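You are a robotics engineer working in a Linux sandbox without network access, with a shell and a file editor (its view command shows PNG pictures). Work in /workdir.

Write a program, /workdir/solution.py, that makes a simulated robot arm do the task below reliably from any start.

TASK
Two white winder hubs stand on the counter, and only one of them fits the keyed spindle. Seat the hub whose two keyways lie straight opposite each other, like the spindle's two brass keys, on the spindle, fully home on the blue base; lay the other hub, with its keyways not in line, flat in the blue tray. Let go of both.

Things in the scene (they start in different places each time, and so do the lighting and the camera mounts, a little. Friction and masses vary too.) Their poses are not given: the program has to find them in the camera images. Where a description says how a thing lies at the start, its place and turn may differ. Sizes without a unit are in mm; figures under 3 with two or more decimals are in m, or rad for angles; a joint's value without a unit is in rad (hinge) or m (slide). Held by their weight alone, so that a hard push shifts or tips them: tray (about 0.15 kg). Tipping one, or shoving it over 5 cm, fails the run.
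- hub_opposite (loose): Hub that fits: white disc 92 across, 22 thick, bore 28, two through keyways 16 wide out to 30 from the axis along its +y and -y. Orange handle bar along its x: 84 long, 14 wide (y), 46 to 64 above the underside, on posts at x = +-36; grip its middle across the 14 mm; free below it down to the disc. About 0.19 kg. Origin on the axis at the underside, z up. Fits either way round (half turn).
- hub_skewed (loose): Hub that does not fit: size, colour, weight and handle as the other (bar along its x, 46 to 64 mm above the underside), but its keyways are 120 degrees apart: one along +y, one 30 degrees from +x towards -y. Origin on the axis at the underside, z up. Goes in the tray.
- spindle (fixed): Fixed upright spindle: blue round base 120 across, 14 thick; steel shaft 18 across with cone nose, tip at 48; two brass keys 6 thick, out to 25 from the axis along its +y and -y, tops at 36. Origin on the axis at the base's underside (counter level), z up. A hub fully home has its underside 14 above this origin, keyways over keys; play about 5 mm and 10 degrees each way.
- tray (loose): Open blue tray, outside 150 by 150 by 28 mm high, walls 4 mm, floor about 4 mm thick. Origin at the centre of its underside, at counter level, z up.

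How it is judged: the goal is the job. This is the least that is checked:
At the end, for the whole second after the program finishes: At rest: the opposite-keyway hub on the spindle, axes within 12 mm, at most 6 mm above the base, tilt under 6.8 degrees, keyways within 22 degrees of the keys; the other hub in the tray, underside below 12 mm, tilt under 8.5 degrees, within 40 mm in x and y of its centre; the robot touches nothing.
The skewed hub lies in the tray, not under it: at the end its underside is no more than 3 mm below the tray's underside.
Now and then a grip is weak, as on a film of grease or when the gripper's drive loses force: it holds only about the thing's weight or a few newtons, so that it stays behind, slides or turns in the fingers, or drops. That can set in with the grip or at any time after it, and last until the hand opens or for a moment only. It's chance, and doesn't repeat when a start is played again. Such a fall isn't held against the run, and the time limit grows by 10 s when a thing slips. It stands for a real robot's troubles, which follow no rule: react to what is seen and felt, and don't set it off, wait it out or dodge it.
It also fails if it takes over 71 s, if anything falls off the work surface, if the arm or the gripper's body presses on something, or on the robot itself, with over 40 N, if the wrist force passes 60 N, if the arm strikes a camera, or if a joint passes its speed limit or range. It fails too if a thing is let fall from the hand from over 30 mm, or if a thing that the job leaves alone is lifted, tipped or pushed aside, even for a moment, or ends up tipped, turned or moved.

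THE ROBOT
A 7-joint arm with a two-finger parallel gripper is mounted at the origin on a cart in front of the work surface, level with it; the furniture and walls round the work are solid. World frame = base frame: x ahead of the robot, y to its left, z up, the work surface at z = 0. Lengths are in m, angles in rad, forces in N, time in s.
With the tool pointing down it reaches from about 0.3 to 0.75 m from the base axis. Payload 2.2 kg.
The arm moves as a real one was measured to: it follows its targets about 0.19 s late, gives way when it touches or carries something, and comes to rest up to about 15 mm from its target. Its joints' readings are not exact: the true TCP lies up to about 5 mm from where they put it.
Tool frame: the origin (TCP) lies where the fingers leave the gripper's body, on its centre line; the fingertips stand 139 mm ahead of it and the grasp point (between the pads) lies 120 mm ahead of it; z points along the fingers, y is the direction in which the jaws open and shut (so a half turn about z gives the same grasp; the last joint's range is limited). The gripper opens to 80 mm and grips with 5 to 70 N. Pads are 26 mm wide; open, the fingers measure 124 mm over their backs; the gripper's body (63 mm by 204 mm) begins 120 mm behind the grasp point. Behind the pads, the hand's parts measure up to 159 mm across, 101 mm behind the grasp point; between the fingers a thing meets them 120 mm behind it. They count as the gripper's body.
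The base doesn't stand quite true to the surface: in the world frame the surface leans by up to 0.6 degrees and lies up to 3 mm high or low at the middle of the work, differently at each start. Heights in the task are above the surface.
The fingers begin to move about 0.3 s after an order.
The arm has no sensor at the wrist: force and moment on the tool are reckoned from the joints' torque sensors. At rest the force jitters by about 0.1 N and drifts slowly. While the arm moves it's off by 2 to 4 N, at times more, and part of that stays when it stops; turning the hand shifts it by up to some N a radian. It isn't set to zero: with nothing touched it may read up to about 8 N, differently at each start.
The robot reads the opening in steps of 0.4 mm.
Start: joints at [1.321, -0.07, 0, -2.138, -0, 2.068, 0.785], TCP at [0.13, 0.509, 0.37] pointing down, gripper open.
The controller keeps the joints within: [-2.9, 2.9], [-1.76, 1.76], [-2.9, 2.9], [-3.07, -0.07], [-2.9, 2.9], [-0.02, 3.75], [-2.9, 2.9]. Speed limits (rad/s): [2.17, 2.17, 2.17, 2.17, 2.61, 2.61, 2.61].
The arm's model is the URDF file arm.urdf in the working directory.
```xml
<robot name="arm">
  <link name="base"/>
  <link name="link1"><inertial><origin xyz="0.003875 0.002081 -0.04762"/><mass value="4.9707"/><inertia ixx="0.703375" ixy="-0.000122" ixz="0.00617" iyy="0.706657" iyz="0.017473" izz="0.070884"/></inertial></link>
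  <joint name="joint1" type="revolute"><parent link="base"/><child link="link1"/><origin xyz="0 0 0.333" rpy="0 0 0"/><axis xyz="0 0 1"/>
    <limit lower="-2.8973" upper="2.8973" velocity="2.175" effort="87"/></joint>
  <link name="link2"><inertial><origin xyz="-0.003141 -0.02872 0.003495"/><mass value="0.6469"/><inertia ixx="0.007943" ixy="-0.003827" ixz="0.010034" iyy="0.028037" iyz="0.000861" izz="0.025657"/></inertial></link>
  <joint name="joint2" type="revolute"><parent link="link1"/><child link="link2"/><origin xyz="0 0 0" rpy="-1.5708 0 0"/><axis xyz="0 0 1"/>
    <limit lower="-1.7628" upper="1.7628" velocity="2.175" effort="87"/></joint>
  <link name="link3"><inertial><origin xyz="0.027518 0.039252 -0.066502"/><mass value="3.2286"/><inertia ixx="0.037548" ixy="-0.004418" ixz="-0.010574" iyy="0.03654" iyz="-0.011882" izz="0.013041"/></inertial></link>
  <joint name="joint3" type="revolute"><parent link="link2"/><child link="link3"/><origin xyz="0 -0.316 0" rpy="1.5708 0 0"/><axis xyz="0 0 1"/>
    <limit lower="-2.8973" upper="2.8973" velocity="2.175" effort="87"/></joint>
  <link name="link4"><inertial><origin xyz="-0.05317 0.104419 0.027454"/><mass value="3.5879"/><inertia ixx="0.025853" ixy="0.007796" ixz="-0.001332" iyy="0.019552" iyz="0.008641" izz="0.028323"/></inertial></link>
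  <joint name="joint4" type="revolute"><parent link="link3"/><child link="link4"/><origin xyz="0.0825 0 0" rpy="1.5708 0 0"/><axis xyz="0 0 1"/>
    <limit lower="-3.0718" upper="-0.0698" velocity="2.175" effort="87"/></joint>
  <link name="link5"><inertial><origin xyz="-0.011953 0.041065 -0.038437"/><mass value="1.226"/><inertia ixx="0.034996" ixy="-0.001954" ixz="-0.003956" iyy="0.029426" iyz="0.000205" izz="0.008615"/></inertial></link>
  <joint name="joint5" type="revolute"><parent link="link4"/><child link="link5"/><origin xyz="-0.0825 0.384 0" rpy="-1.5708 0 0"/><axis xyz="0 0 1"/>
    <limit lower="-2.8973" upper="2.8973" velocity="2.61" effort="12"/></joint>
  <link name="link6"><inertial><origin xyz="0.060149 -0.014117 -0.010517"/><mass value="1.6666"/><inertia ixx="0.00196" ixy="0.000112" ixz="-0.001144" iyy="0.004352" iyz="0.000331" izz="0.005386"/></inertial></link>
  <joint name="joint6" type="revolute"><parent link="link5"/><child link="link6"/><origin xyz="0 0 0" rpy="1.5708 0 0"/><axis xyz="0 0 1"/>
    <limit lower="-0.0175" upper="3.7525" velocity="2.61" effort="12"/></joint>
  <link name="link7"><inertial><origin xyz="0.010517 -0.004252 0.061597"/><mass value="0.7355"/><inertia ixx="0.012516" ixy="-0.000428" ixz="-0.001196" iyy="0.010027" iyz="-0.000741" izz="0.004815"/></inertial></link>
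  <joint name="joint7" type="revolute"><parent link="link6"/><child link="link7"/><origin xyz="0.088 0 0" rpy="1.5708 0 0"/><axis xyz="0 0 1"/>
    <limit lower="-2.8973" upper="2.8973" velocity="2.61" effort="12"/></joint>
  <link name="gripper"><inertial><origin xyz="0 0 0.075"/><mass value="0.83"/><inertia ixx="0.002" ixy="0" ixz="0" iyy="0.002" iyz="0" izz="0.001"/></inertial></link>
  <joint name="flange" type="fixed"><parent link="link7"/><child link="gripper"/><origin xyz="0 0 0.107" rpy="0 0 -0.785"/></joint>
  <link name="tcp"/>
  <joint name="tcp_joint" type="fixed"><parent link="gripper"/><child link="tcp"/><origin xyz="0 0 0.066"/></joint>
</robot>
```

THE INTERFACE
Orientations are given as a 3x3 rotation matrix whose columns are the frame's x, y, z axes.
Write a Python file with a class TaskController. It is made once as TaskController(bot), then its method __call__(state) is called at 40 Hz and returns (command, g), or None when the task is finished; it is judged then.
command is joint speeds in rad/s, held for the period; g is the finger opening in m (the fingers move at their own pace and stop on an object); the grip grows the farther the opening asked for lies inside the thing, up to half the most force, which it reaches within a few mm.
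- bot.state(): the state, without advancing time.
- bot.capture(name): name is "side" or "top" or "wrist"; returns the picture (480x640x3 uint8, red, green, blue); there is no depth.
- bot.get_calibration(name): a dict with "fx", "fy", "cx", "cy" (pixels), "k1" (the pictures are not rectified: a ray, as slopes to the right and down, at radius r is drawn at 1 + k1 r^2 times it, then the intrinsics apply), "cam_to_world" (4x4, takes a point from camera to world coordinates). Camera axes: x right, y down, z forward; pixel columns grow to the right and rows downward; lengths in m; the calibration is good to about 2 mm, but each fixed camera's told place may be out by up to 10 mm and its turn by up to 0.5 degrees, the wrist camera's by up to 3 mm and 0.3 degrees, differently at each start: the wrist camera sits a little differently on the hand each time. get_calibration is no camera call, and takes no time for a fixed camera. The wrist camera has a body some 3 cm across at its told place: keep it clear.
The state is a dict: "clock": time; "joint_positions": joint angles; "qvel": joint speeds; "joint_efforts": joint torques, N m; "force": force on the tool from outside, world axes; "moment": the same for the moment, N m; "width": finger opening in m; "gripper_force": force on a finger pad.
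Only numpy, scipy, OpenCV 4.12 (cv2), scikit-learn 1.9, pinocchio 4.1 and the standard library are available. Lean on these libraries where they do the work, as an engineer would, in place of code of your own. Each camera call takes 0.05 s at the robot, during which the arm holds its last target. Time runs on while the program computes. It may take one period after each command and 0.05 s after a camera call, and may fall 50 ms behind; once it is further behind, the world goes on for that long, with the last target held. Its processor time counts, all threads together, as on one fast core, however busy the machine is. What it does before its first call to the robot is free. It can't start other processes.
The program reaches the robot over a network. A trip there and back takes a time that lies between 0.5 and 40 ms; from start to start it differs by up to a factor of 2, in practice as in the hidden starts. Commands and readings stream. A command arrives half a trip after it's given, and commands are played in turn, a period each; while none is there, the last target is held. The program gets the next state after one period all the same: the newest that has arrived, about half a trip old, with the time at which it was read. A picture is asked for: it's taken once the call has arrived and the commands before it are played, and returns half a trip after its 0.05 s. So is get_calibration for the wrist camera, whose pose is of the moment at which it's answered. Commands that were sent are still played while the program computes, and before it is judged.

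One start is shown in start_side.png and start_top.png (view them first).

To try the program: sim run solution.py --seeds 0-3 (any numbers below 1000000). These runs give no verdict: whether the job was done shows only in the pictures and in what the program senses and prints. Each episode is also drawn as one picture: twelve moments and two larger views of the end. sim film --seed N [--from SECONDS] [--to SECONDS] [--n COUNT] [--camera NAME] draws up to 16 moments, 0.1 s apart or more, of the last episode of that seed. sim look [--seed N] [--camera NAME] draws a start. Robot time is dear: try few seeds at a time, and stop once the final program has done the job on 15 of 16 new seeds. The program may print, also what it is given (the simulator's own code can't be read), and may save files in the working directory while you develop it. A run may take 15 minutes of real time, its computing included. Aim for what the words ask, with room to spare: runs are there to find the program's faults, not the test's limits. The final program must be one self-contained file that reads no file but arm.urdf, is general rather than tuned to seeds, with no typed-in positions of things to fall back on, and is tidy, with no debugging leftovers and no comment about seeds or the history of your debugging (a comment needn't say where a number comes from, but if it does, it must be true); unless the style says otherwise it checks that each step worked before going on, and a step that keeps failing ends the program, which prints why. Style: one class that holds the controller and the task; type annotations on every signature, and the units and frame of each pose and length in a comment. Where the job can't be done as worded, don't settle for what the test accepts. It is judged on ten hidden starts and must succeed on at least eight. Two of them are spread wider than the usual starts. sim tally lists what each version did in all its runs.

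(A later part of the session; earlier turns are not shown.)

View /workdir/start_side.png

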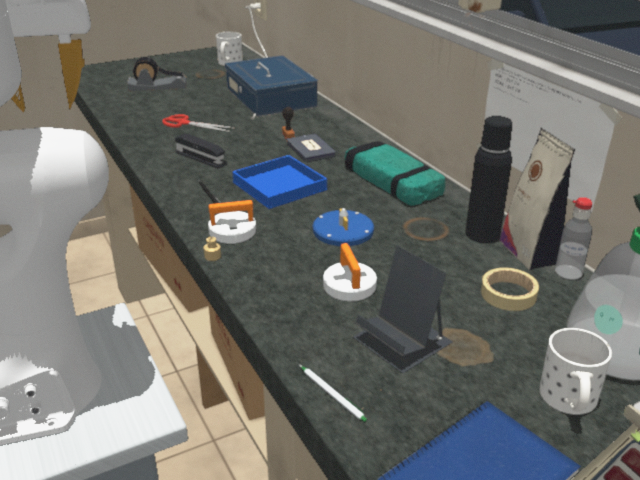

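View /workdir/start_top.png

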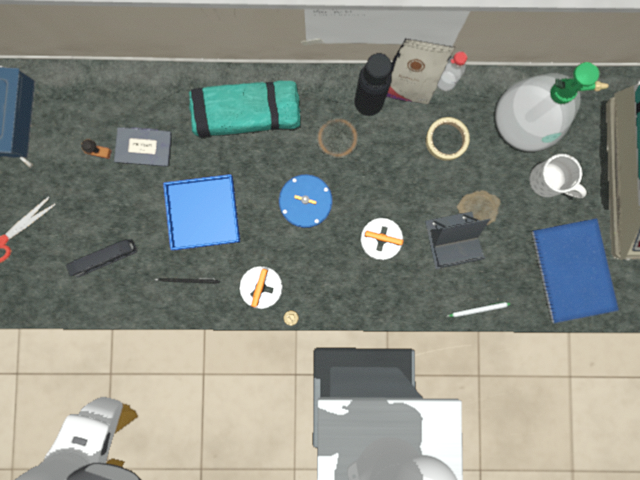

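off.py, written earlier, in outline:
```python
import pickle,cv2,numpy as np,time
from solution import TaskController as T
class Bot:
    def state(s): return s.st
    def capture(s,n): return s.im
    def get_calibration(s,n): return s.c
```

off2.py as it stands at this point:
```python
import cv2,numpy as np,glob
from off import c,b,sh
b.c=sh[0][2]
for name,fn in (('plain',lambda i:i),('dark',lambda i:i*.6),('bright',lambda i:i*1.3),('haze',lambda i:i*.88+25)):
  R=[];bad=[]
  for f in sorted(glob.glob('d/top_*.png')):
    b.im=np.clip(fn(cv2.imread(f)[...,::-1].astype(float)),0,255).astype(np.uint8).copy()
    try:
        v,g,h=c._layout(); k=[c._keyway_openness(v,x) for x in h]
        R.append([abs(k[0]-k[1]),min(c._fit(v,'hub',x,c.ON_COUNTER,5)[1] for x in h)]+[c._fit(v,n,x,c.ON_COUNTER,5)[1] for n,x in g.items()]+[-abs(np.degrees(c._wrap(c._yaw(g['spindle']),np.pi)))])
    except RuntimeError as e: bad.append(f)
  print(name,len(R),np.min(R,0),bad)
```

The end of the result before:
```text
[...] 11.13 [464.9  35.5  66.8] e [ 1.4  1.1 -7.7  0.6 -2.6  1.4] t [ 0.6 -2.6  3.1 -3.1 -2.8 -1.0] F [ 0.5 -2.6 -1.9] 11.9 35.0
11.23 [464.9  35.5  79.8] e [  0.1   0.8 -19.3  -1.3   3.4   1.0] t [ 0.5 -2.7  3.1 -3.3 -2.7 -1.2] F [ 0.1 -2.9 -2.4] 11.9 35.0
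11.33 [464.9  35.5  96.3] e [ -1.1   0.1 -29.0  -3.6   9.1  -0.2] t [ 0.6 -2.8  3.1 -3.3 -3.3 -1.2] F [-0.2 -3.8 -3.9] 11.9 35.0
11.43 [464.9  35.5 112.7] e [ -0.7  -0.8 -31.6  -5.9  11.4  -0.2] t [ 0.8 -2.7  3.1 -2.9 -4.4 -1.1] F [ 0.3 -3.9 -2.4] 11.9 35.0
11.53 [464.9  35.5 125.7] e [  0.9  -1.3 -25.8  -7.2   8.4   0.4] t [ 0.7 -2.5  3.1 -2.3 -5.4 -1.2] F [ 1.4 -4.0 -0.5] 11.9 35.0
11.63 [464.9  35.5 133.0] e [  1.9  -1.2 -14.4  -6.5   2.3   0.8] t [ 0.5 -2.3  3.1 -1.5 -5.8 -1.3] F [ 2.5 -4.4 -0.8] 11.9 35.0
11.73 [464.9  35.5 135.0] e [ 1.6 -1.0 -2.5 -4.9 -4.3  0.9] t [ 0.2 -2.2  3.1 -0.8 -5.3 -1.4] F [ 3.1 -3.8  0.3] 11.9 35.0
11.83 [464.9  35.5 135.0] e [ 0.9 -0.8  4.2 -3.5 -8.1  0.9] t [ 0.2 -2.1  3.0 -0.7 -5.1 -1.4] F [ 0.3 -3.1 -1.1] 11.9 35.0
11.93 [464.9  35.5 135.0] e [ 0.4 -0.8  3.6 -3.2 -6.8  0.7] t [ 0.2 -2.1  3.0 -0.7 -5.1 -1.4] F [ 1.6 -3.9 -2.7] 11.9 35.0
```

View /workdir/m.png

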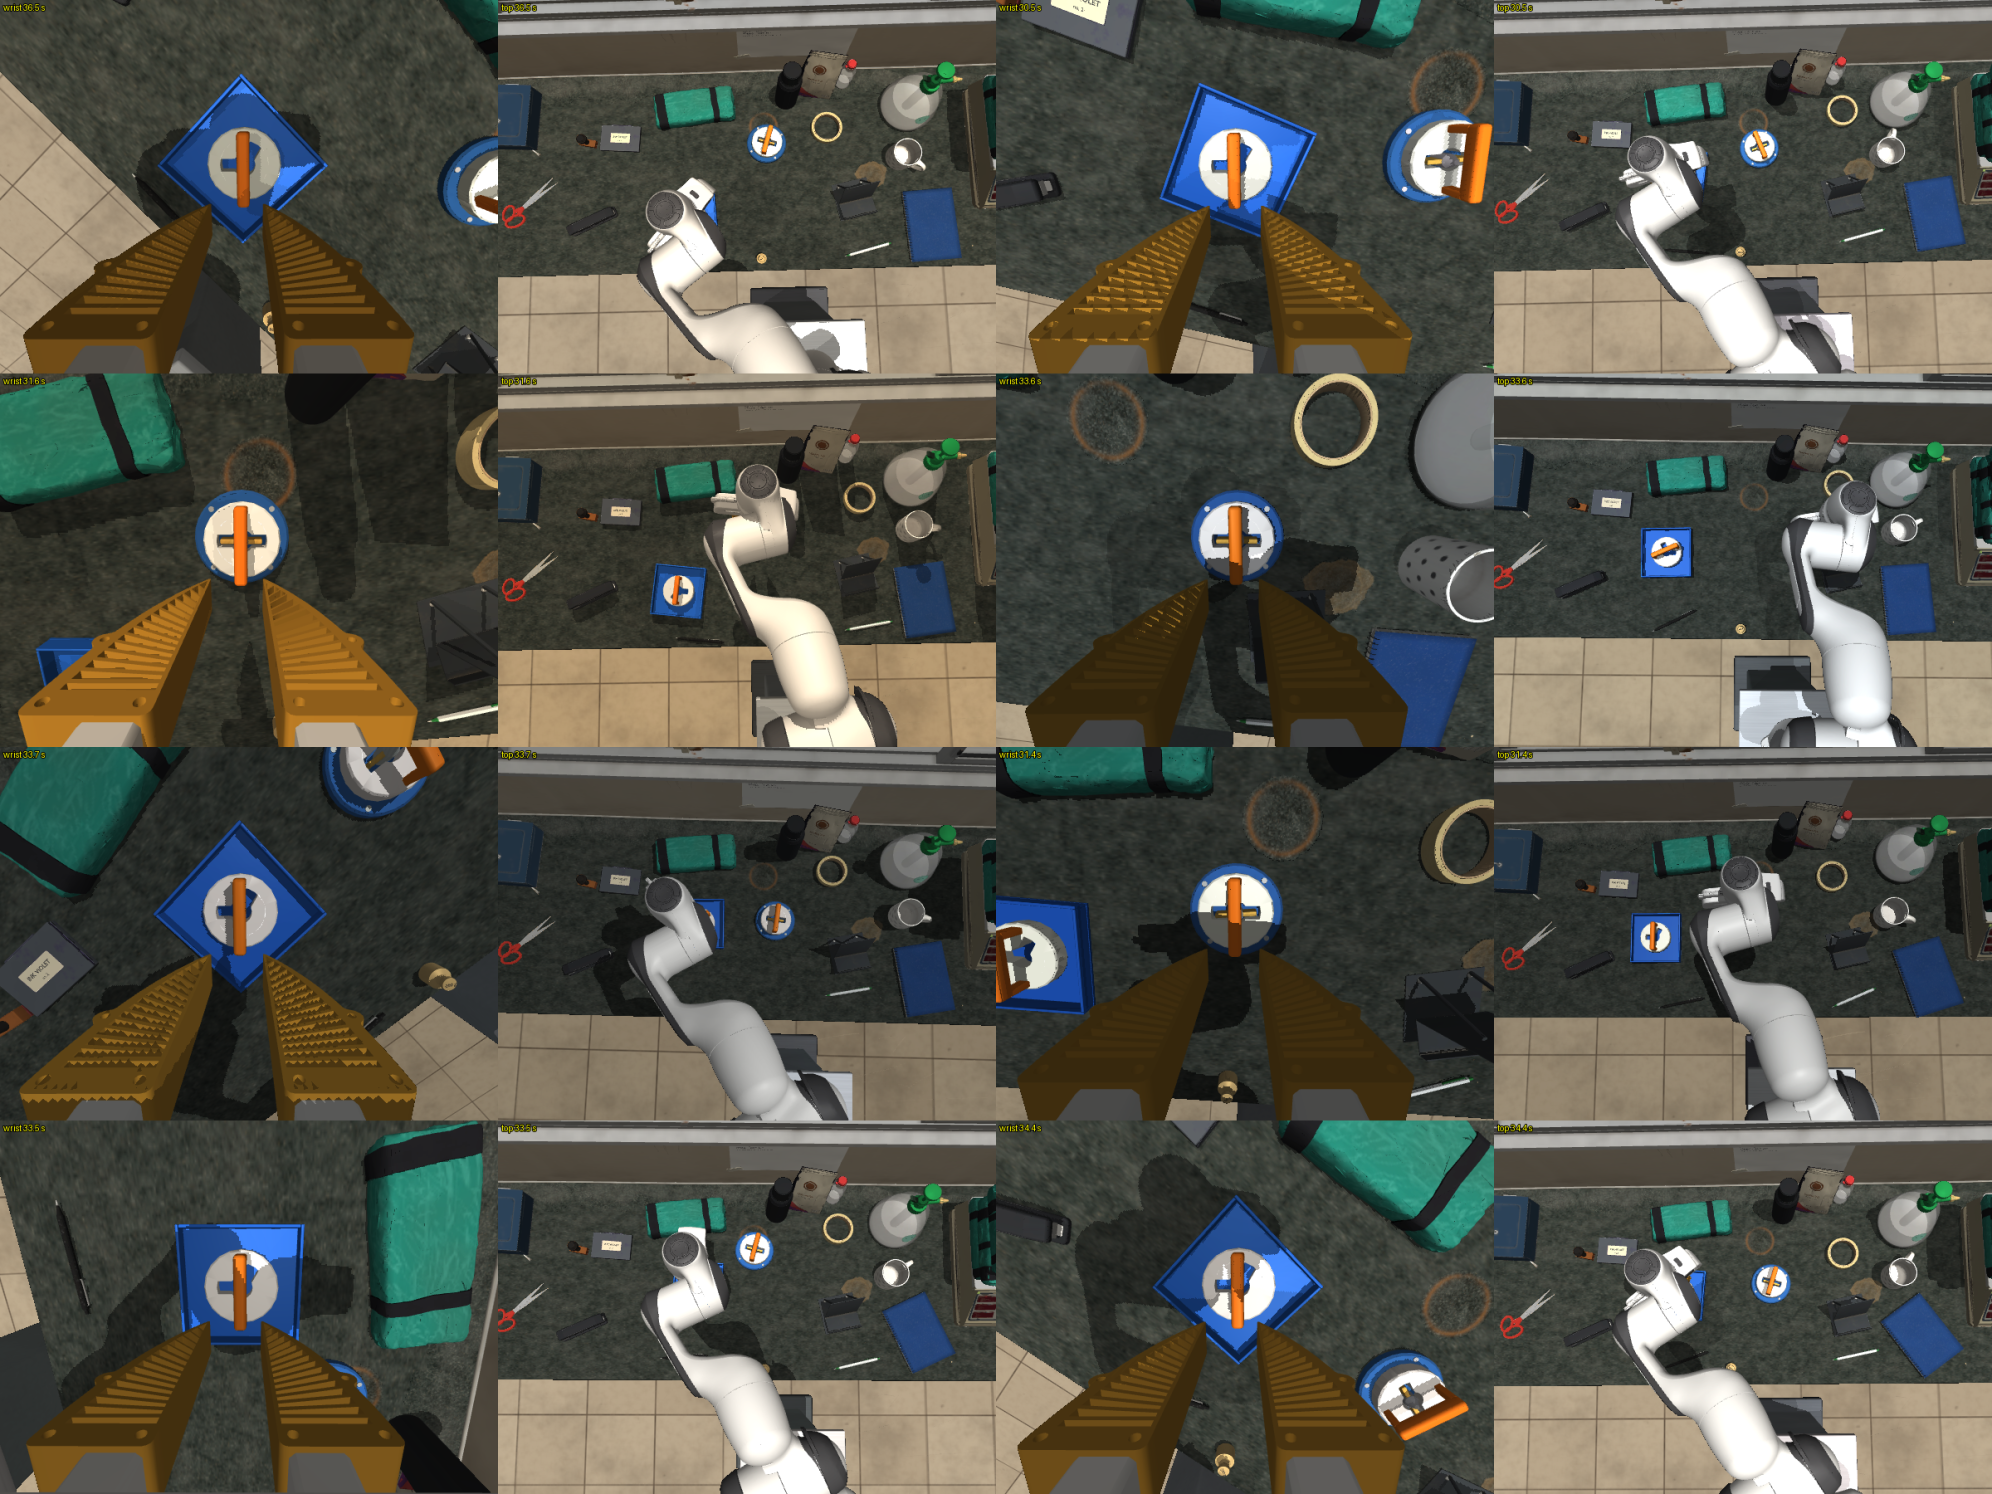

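```bash
cd /workdir; a=$(sim look --seed 1003 --camera top | awk '{print $2}'); cp $a a.png; b=$(sim film --seed 1003 --from 24 --to 30 --n 12 --camera side | awk '{print $2}'); cp $b b.png; for s in $(seq 560 680); do f=$(sim look --seed $s --camera top | awk '{print $2}'); cp $f d/top_$s.png; done
cat > off4.py <<'E'
import cv2,numpy as np,glob,shutil
from off import c,b,sh
shutil.copy('a.png','d/top_1003.png')
b.c=sh[0][2]; R=[]
for f in sorted(glob.glob('d/top_*.png')):
    b.im=cv2.imread(f)[...,::-1].copy()
    try: v,g,h=c._layout()
    except RuntimeError: print('FAIL',f); continue
    k=np.argsort([c._keyway_openness(v,x) for x in h]); c.poses={**g,'skewed':h[k[0]],'opposite':h[k[1]]}
    R.append((f,dict(c.poses)))
import pickle; pickle.dump(R,open('d/lay.pkl','wb'))
for n in R[0][1]: P=np.array([p[n][:2,3] for f,p in R]); print(n,np.percentile(P,[0,5,95,100],axis=0).T.round(2).tolist(),np.hypot(*P.T).min().round(2),np.hypot(*P.T).max().round(2))
R.sort(key=lambda r:r[1]['spindle'][1,3]+.5*min(r[1][n][1,3] for n in ('opposite',)))
out=[]
for f,p in R[:20]:
    c.poses=p; im=cv2.imread(f)
    for hub in c.GOAL:
        _,bow,_,_=c._route(hub); s=np.linspace(0,1,12)[:,None]; a=p[hub][:2,3]; e=p[c.GOAL[hub]][:2,3]
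        for q in a+s*(e-a)+4*s*(1-s)*bow:
            cv2.polylines(im,[c._project(v,c._upright(np.r_[q,.07],0),c._cylinder(.046,0,0)).round().astype(np.int32)],True,(0,255,255) if hub=='opposite' else (255,0,255),1)
    im=im[50:360,190:590].copy(); cv2.putText(im,f[6:-4],(5,20),0,.6,(0,255,0),2); out.append(im)
cv2.imwrite('m.png',np.vstack([np.hstack(out[i:i+5]) for i in range(0,20,5)]))
E
OMP_NUM_THREADS=1 python3 off4.py
```

View /workdir/b.png

View /workdir/m.png

```text
spindle [[0.5, 0.56, 0.71, 0.74], [-0.08, -0.02, 0.22, 0.29]] 0.5 0.75
tray [[0.41, 0.44, 0.62, 0.66], [0.27, 0.33, 0.48, 0.49]] 0.53 0.76
skewed [[0.36, 0.4, 0.59, 0.63], [-0.02, -0.01, 0.31, 0.35]] 0.42 0.7
opposite [[0.37, 0.42, 0.59, 0.63], [-0.01, 0.02, 0.32, 0.34]] 0.43 0.68
```

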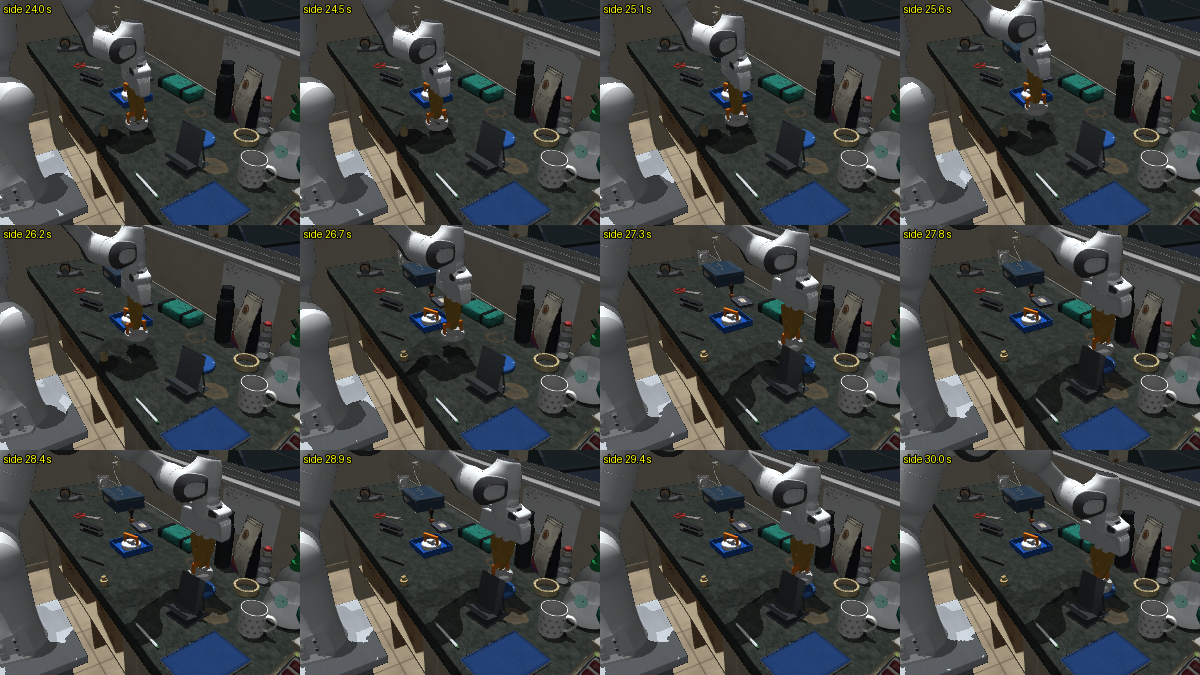

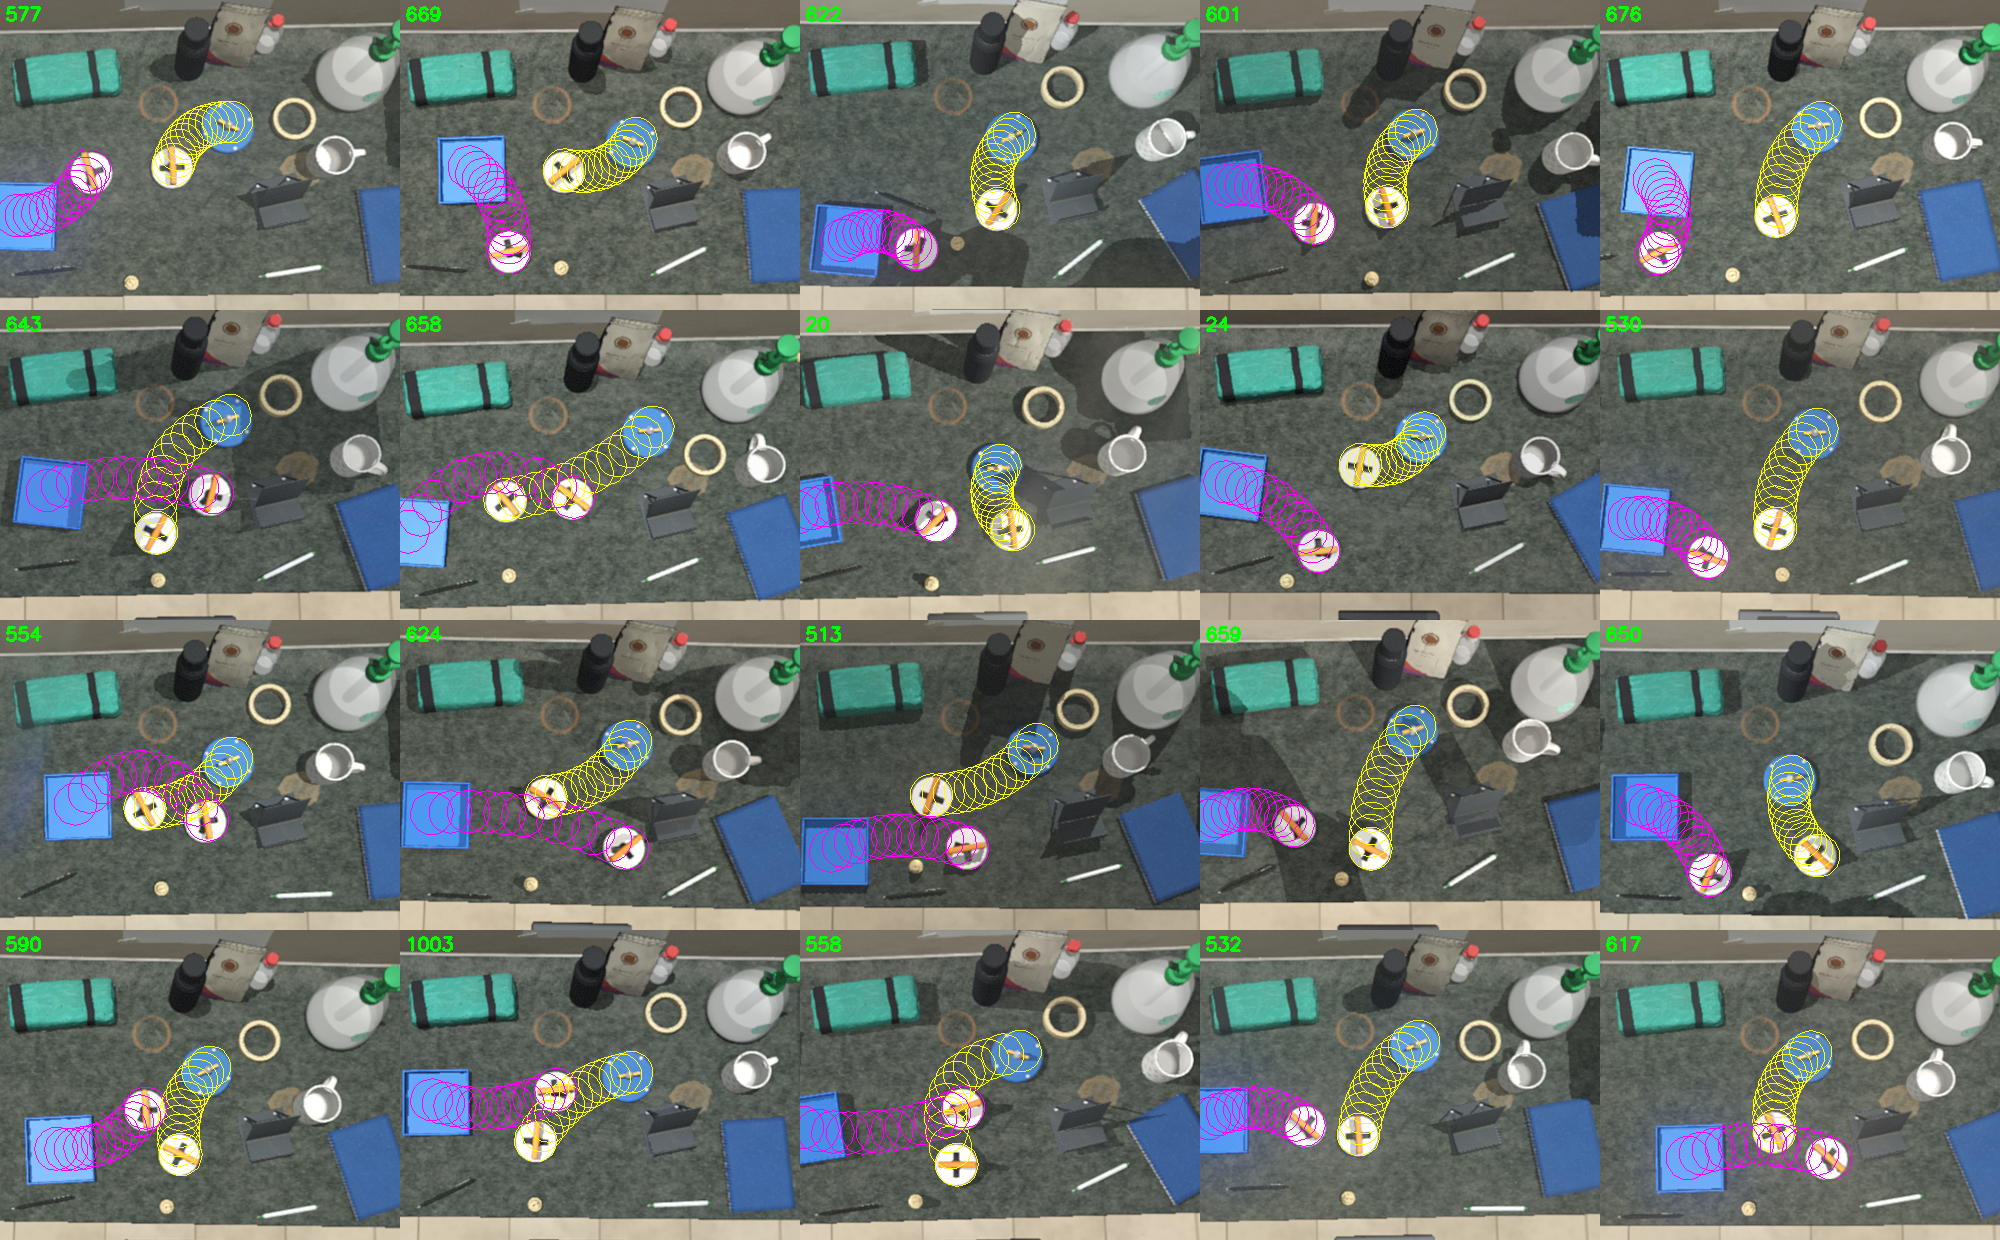

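```bash
cd /workdir; sim run solution.py --seeds 1008-1015 | tee out.txt | grep -v drawn; python3 - <<'E'
import cv2,numpy as np,glob
o=[cv2.imread(glob.glob(f'pics/film_*_{s}.png')[0])[675:] for s in range(1008,1016)]
cv2.imwrite('m.png',cv2.resize(np.vstack([np.hstack(o[i:i+2]) for i in range(0,8,2)]),None,fx=.83,fy=.83,interpolation=cv2.INTER_AREA))
E
sim tally; sed -n 1,260p solution.py
```

View /workdir/m.png

```text
seed 1008: ran (29.92 s, 0.42 s of it while the program computed)
  peaks (forces smoothed over 0.04 s; joint_speed as a share of its limit): {'wrist_N': 9.25, 'joint_speed': 0.62}
  printed:
    [ 17.5 s] the opposite hub is in place
    [ 28.6 s] the skewed hub is in place
    [ 28.6 s] done: both hubs seen in place
seed 1009: ran (32.56 s, 0.65 s of it while the program computed)
  peaks (forces smoothed over 0.04 s; joint_speed as a share of its limit): {'wrist_N': 9.81, 'joint_speed': 0.71}
  printed:
    [ 19.2 s] the opposite hub is in place
    [ 31.2 s] the skewed hub is in place
    [ 31.2 s] done: both hubs seen in place
seed 1010: ran (32.82 s, 0.69 s of it while the program computed)
  peaks (forces smoothed over 0.04 s; joint_speed as a share of its limit): {'wrist_N': 8.96, 'joint_speed': 0.67}
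  printed:
    [ 18.9 s] the opposite hub is in place
    [ 31.5 s] the skewed hub is in place
    [ 31.5 s] done: both hubs seen in place
seed 1011: ran (37.19 s, 0.47 s of it while the program computed)
  peaks (forces smoothed over 0.04 s; joint_speed as a share of its limit): {'wrist_N': 7.93, 'joint_speed': 0.69}
  printed:
    [ 22.7 s] the opposite hub is in place
    [ 35.8 s] the skewed hub is in place
    [ 35.8 s] done: both hubs seen in place
seed 1012: ran (37.79 s, 0.38 s of it while the program computed)
  peaks (forces smoothed over 0.04 s; joint_speed as a share of its limit): {'wrist_N': 8.53, 'joint_speed': 0.8}
  printed:
    [ 23.7 s] the opposite hub is in place
    [ 36.4 s] the skewed hub is in place
    [ 36.4 s] done: both hubs seen in place
seed 1013: ran (31.47 s, 0.51 s of it while the program computed)
  peaks (forces smoothed over 0.04 s; joint_speed as a share of its limit): {'wrist_N': 9.68, 'joint_speed': 0.68}
  printed:
    [ 18.1 s] the skewed hub is in place
    [ 30.1 s] the opposite hub is in place
    [ 30.1 s] done: both hubs seen in place
seed 1014: ran (33.07 s, 0.47 s of it while the program computed)
  peaks (forces smoothed over 0.04 s; joint_speed as a share of its limit): {'wrist_N': 9.26, 'joint_speed': 0.72}
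  printed:
    [ 19.4 s] the opposite hub is in place
    [ 31.7 s] the skewed hub is in place
    [ 31.7 s] done: both hubs seen in place
seed 1015: ran (31.27 s, 0.66 s of it while the program computed)
  peaks (forces smoothed over 0.04 s; joint_speed as a share of its limit): {'wrist_N': 10.76, 'joint_speed': 0.74}
  printed:
    [ 17.5 s] the skewed hub is in place
    [ 29.9 s] the opposite hub is in place
    [ 29.9 s] done: both hubs seen in place
8 run
version 1, probe0.py: 1 runs, on seeds 0; peak wrist force 0 N, highest fall 0 mm, largest shift of a thing to be left alone 0 mm
version 2, probe1.py: 1 runs, on seeds 0; peak wrist force 2 N, highest fall 0 mm, largest shift of a thing to be left alone 0 mm
version 3, dev.py: 2 runs, on seeds 0-1; peak wrist force 10 N, highest fall 1 mm, largest shift of a thing to be left alone 0 mm
version 4, dev.py: 4 runs, on seeds 0,2-4; peak wrist force 8 N, highest fall 0 mm, largest shift of a thing to be left alone 0 mm
version 5, dev.py: 6 runs, on seeds 20-25; peak wrist force 10 N, highest fall 0 mm, largest shift of a thing to be left alone 0 mm
version 6, devA.py: 2 runs, on seeds 5-6; peak wrist force 4 N, highest fall 34 mm, largest shift of a thing to be left alone 0 mm
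version 7, devB.py: 1 runs, on seeds 7; peak wrist force 9 N, highest fall 56 mm, largest shift of a thing to be left alone 0 mm
version 8, devA.py: 2 runs, on seeds 5-6; peak wrist force 70 N, highest fall 12 mm, largest shift of a thing to be left alone 0 mm
version 9, solution.py as it stands: 16 runs, on seeds 1000-1015; peak wrist force 11 N, highest fall 0 mm, largest shift of a thing to be left alone 0 mm
"""Seat the hub with opposite keyways on the spindle and lay the other hub in the tray.

The top camera gives a rough layout; the wrist camera then measures each thing, and the hub in
the hand, by fitting the outline of its known shape to the picture.

Conventions: lengths in m, angles in rad, forces in N, times in s, picture coordinates in px.
A "pose" is a 4x4 matrix, in the world frame unless its comment says otherwise. The "hand" is the
tool frame moved to the grasp point. A "waypoint" is a hand pose in the world frame written as
(x, y, z, tilt about x, tilt about y, yaw), with zero tilt pointing straight down.
"""
from collections import deque
from itertools import product
from typing import Any, Generator, Optional

import cv2
import numpy as np
import pinocchio as pin
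from scipy.optimize import least_squares

Array = np.ndarray
View = dict[str, Any]  # a picture's colour channels, hidden pixels and calibration
Shape = list[tuple[Array, str]]  # convex parts, back to front: corners (m, own frame), colour
Steps = Generator[Array, None, Any]  # yields joint speeds (rad/s), one set per period


class TaskController:
    """Arm control, perception and the task, run as one generator of joint speeds."""

    PERIOD = 0.025  # s
    LAG_PERIODS = 6  # by which the arm follows the reference
    # A model of the arm's servo, fitted to logged moves; tool values are along and about x, y, z.
    JOINT_STIFFNESS = np.array([40.0, 30.0, 50.0, 25.0, 35.0, 25.0, 10.0])  # N m/rad
    JOINT_DAMPING = np.array([5.3, 5.5, 5.0, 6.0, 3.0, 1.8, 1.1])  # N m s/rad
    JOINT_FRICTION = np.array([0.71, 1.08, 0.7, 0.67, 0.6, 0.77, 0.32])  # N m
    TOOL_STIFFNESS = np.repeat([380.0, 15.0], 3)  # N/m, N m/rad
    TOOL_DAMPING = np.repeat([30.0, 1.9], 3)  # N s/m, N m s/rad
    TRIM_GAIN = 1.5  # 1/s, integral action against sag and the model's errors
    TRIM_LIMIT = np.array([0.02, 0.02, 0.015, 0.05, 0.05, 0.05])  # m and rad, as a waypoint
    GRASP_DEPTH = 0.120  # m, TCP to grasp point along the tool's z
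    MID_YAW = np.pi / 4  # rad, hand yaw from the radial direction with joint 7 at zero
    YAW_RANGE = 2.80  # rad either side of MID_YAW
    REACH = (0.25, 0.85)  # m from the base axis, where things are looked for
    CAMERA_REACH = 0.76  # m from the base axis; the camera is kept inside where it can be
    DOWN = np.diag([1.0, -1.0, -1.0])  # hand orientation in the world at zero tilt and yaw

    OPEN = 0.040  # m, finger opening that keeps the fingers within the hub's footprint
    EMPTY_WIDTH = 0.006  # m, finger opening below which nothing is held
    HANDLE_WIDTH = 0.020  # m, finger opening above which something else than the handle is held
    CONTACT_FORCE = 9.0  # N upward, which ends a descent
    PRESS = 0.005  # m aimed below the surface when a hub is set down
    ATTEMPTS = 4

    LOOK_HEIGHT = 0.170  # m, world frame: grasp point when looking and when the hand is empty
    # A hub is carried low, as one that falls far onto an edge turns over.
    LIFT_HEIGHT = 0.060  # m, least height of its underside above the counter on setting out
    HEADROOM = 0.020  # m between its underside and what it passes over

    # Heights, m, above the thing's own origin.
    BAR_MIDDLE = 0.055
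    TOP = {"hub": 0.064, "spindle": 0.048, "tray": 0.028}
    SEAT_HEIGHT = {"spindle": 0.014, "tray": 0.004}

    GOAL = {"opposite": "spindle", "skewed": "tray"}

    # How far a fitted pose is expected to lie from its first guess: shift (m) and turn (rad)
    # along the thing's own x, y, z.
    FREE = np.array([0.05, 0.05, 0.05, 0.5, 0.5, 0.5])
    UPRIGHT = np.array([0.05, 0.05, 0.01, 1e-4, 1e-4, 0.5])
    ON_COUNTER = np.array([0.05, 0.05, 1e-5, 1e-4, 1e-4, 0.5])
    IN_FINGERS = np.array([0.02, 0.005, 0.02, 0.005, 0.008, 0.005])
    GOOD_FIT = 0.6  # share of the visible outline that must lie on edges in the picture
    BLUE_HUES = (95, 122)  # on OpenCV's scale of 180
    ORANGE_HUES = (6, 33)

    def __init__(self, bot: Any) -> None:
        cv2.setNumThreads(1)
        self.bot = bot
        self.model = pin.buildModelFromUrdf("arm.urdf")
        self.data = self.model.createData()
        self.tcp = self.model.getFrameId("tcp")
        handle = np.r_[self._box(0.083, 0.013, 0.046, 0.064),  # the bar less its rounded edges
                       self._box(0.080, 0.012, 0.022, 0.046)]
        self.shapes: dict[str, Shape] = {
            "hub": [(self._cylinder(0.046, 0.0, 0.022), "white"), (handle, "orange")],
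            "tray": [(self._box(0.150, 0.150, 0.0, 0.028), "blue")],
            "spindle": [(self._cylinder(0.060, 0.0, 0.014), "blue"),
                        (self._box(0.006, 0.050, 0.014, 0.036), "orange"),
                        (self._cylinder(0.009, 0.014, 0.044), "")],
        }
        self.state = bot.state()
        self.joints = np.array(self.state["joint_positions"])  # rad, the target sent so far
        hand = self._hand_pose(self.joints)
        # Pose of the wrist camera in the hand frame.
        self.mount = np.linalg.inv(hand) @ bot.get_calibration("wrist")["cam_to_world"]
        self.home = self._waypoint(hand)  # waypoint clear of the top camera's view
        self.reference = self.home.copy()  # waypoint where the hand should be
        self.trim = np.zeros(6)  # added to the reference so that the hand gets there
        self.friction = np.zeros(7)  # N m, the joint friction being made up for
        # The latest references, as waypoints and as joint angles (rad).
        self.history = deque([(self.home, self.joints)] * self.LAG_PERIODS, self.LAG_PERIODS)
        self.opening = self.OPEN  # m, asked of the fingers
        self.poses: dict[str, Array] = {}  # latest world pose of each thing
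        self.steps = self._task()

    def __call__(self, state: dict[str, Any]) -> Optional[tuple[Array, float]]:
        self.state = state
        try:
            return next(self.steps), self.opening
        except StopIteration:
            self._say("done: both hubs seen in place")
        except RuntimeError as reason:
            self._say(f"giving up: {reason}")
        return None

    def _say(self, text: str) -> None:
        print(f"[{self.state['clock']:5.1f} s] {text}")

    # ------------------------------------------------------------------ task

    def _task(self) -> Steps:
        yield from self._survey()
        to_do = sorted(self.GOAL, key=lambda hub: -self._route(hub)[0])
        for _ in range(self.ATTEMPTS):
            hub = to_do.pop(0)
            tries = yield from self._deliver(hub)
            if tries > 1 and not to_do:
                to_do.append(self._other(hub))  # a mishap may have disturbed it
            if not to_do:
                return
        raise RuntimeError("the hubs keep disturbing each other")

    def _survey(self) -> Steps:
        """Measure all four things and tell the hubs apart."""
        top, self.poses, hubs = self._layout()
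        keyways = [self._keyway_openness(top, hub) for hub in hubs]
        rough = self.poses["tray"][:2, 3].copy()
        yield from self._look_at_goal("tray")
        bias = self.poses["tray"][:2, 3] - rough  # m, world frame: the top camera's error
        for pose in (self.poses["spindle"], *hubs):
            pose[:2, 3] += bias
        yield from self._look_at_goal("spindle")
        for i in range(2):
            view = yield from self._look_from_above(hubs[i], np.pi)
            hubs[i] = self._find_hub(view, hubs[i], hubs[1 - i])
            if hubs[i] is None:
                raise RuntimeError("the wrist camera cannot find one of the hubs")
            keyways[i] = (keyways[i] + self._keyway_openness(view, hubs[i])) / 2
        if abs(keyways[0] - keyways[1]) < 0.25:
            raise RuntimeError("the hubs' keyways cannot be told apart")
        self.poses["skewed"], self.poses["opposite"] = (hubs[i] for i in np.argsort(keyways))

    def _deliver(self, hub: str) -> Steps:
        """Pick and place a hub until it is seen at its goal; returns how many tries it took."""
        for tries in range(self.ATTEMPTS + 1):
            yield from self._look_at_hub(hub)
            if self._at_goal(hub):
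                self._say(f"the {hub} hub is in place")
                return tries
            if tries == self.ATTEMPTS:
                break
            _, bow, first, last = self._route(hub)
            if (yield from self._pick(hub, first)) and (yield from self._carry(hub, bow, last)):
                yield from self._place(hub)
            yield from self._let_go()
        raise RuntimeError(f"the {hub} hub is not in place after {self.ATTEMPTS} tries")

    def _pick(self, hub: str, height: float) -> Steps:
        """Lift a hub to a height (m, world frame); returns whether it came up firmly held."""
        pose = self.poses[hub]
        if self._tilt(pose) > 0.9:
            raise RuntimeError(f"the {hub} hub has fallen over")
        grasp = self._nearest_turn(self._waypoint(pose @ self._ideal_grip()), np.pi)
        above = grasp.copy()
        above[:3] += 0.045 * pose[:3, 2]
        for waypoint, speed in ((above, 0.08), (grasp, 0.05)):
            if not (yield from self._move(waypoint, speed=speed, guarded=True)):
                self._say(f"the hand met something on the way to the {hub} hub")
                return False
        yield from self._settle(0.0015)
        self.opening = 0.0
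        yield from self._wait(0.8)
        if not self._holding() or self.state["width"] > self.HANDLE_WIDTH:
            self._say(f"missed the handle of the {hub} hub")
            return False
        lifted = np.r_[grasp[:2], height + self.BAR_MIDDLE, 0.0, 0.0, grasp[5]]
        yield from self._move(lifted, speed=0.07)
        view = yield from self._capture_wrist()
        if not self._holding():
            self._say(f"the {hub} hub stayed behind")
            return False
        grip = self._measure_grip(view)
        slip = grip @ np.linalg.inv(self._ideal_grip())
        if abs(slip[2, 3]) < 0.008 and self._tilt(slip) < 0.15:
            return True
        self._say(f"the {hub} hub slid in the fingers; setting it down to grip again")
        yield from self._lower(self._nearest_turn(self._waypoint(pose @ grip), np.pi), 0.06)
        return False

    def _carry(self, hub: str, bow: Array, height: float) -> Steps:
        """Bring the held hub over its goal; returns whether it is still held.

        The path is bowed by (x, y) and ends with the hub's underside at height; m, world frame.
        """
        goal = self.GOAL[hub]
        target = self._nearest_turn(self._waypoint(self.poses[goal] @ self._ideal_grip()),
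                                    np.pi if goal == "spindle" else np.pi / 8)
        target[2] = height + self.BAR_MIDDLE
        yield from self._move(target, speed=0.16, bow=bow, carrying=True)
        if not self._holding():
            self._say(f"the {hub} hub dropped on the way")
        self.poses[hub] = self._pose(self._measured()) @ np.linalg.inv(self._ideal_grip())
        return self._holding()

    def _place(self, hub: str) -> Steps:
        """Line the held hub up with its goal and lower it until it rests there."""
        goal = self.GOAL[hub]
        hover = self.reference.copy()
        for _ in range(self.ATTEMPTS):
            view = yield from self._capture_wrist()
            if not self._holding():
                self._say(f"the {hub} hub dropped over the {goal}")
                return
            grip = self._measure_grip(view)
            held = view["hand"] @ np.linalg.inv(grip)
            self._refine_goal(view, goal, held)
            seat = self._seat(goal, held)
            target = self._waypoint(seat @ grip)
            entry = target + [0, 0, self.TOP[goal] - self.SEAT_HEIGHT[goal] + 0.012, 0, 0, 0]
            yield from self._move(entry, speed=0.05)
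            yield from self._settle(0.0015 if goal == "spindle" else 0.004)
            gap = yield from self._lower(target, 0.04)
            self.poses[hub] = seat
            if not self._holding():
                self._say(f"the {hub} hub slipped out on the way down")
                return
            if gap < 0.009:
                return
            self._say(f"the {hub} hub stopped {gap * 1000:.0f} mm short; lifting to try again")
            yield from self._move(np.r_[target[:2], hover[2], target[3:]], speed=0.09)
        raise RuntimeError(f"the {hub} hub will not go down on the {goal}")

    def _lower(self, target: Array, speed: float) -> Steps:
        """Press down towards a waypoint (mean speed in m/s); returns the height left, m."""
        yield from self._move(target - [0, 0, self.PRESS, 0, 0, 0], speed=speed, guarded=True,
                              carrying=True)
        yield from self._wait(0.35)
        return self._measured()[2] - target[2]

    def _let_go(self) -> Steps:
        """Open the fingers and draw them back along their length."""
        self.opening = self.OPEN
        yield from self._wait(0.7)
        self.reference[2] = max(self.reference[2], self._measured()[2])
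        fingers = self._pose(self.reference)[:3, 2]
        clear = self.reference.copy()
        clear[:3] += fingers * max(self.LOOK_HEIGHT - clear[2], 0.0) / fingers[2]
        yield from self._move(clear, speed=0.14)

    def _holding(self) -> bool:
        return self.state["width"] > self.EMPTY_WIDTH
```

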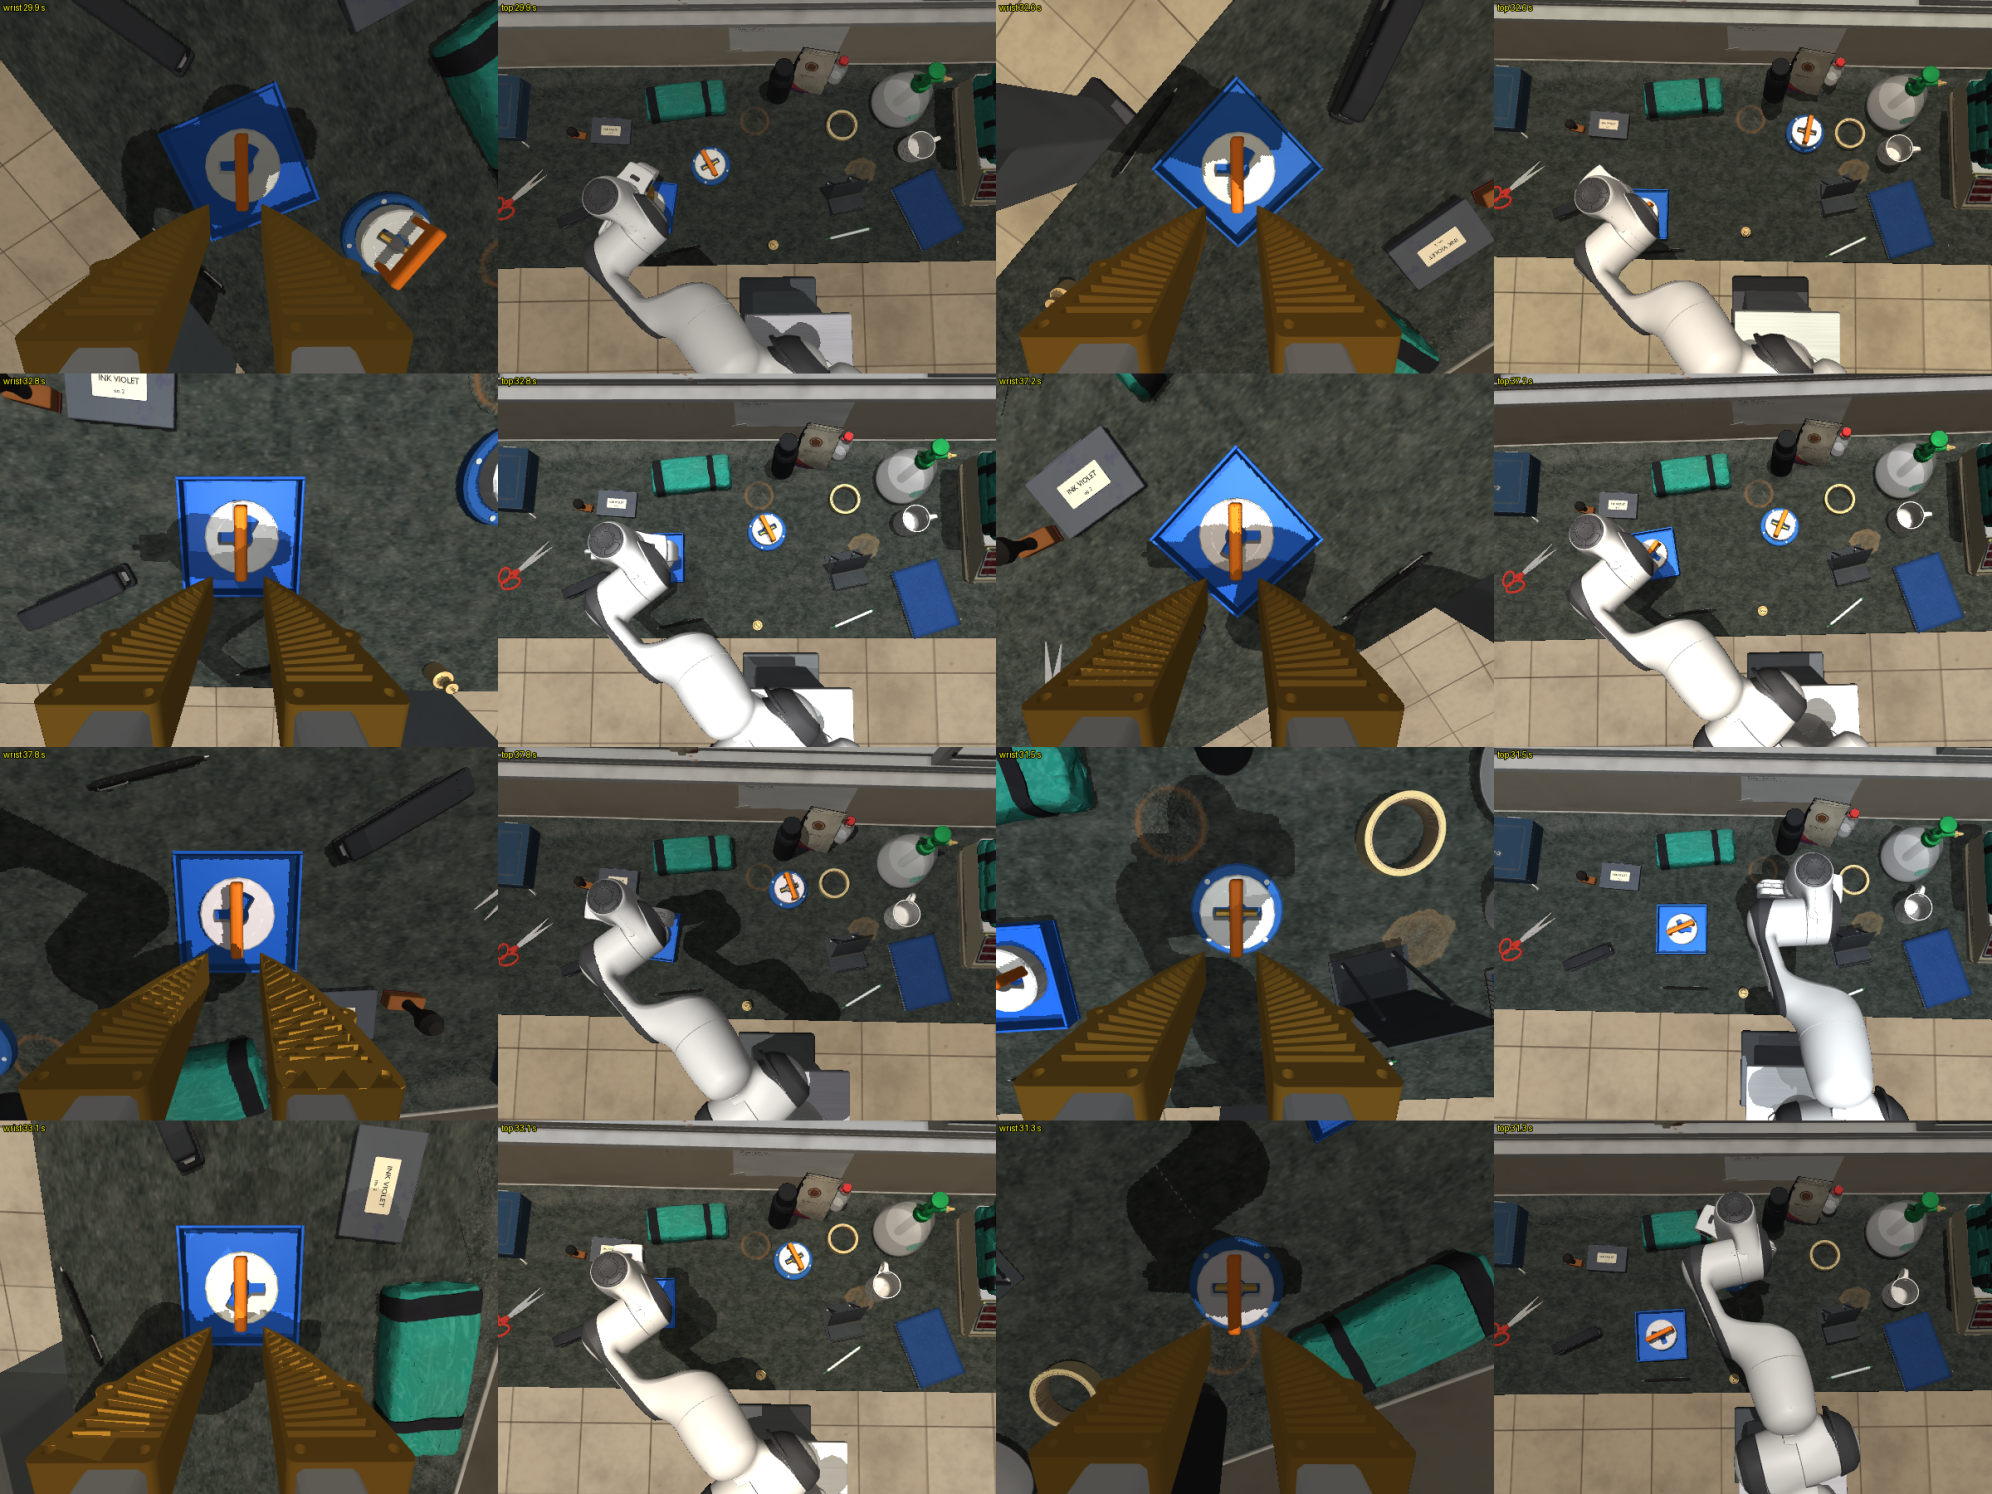

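```bash
cd /workdir; cp solution.py /tmp/tested.py; sed -i "s/# A model of the arm's servo, fitted to logged moves; tool values/# An approximate model of the arm's servo; tool values/" solution.py
python3 -c "
import ast;print('same code:',ast.dump(ast.parse(open('solution.py').read()))==ast.dump(ast.parse(open('/tmp/tested.py').read())))"; diff /tmp/tested.py solution.py
mkdir -p scratch; mv d a.png b.png m.png out.txt scratch/; for f in *.py; do [ $f = solution.py ] || mv $f scratch/; done; rm -rf __pycache__; ls
```

```text
same code: True
31c31
<     # A model of the arm's servo, fitted to logged moves; tool values are along and about x, y, z.
---
>     # An approximate model of the arm's servo; tool values are along and about x, y, z.
arm.urdf
pics
scratch
solution.py
start_side.png
start_top.png
```

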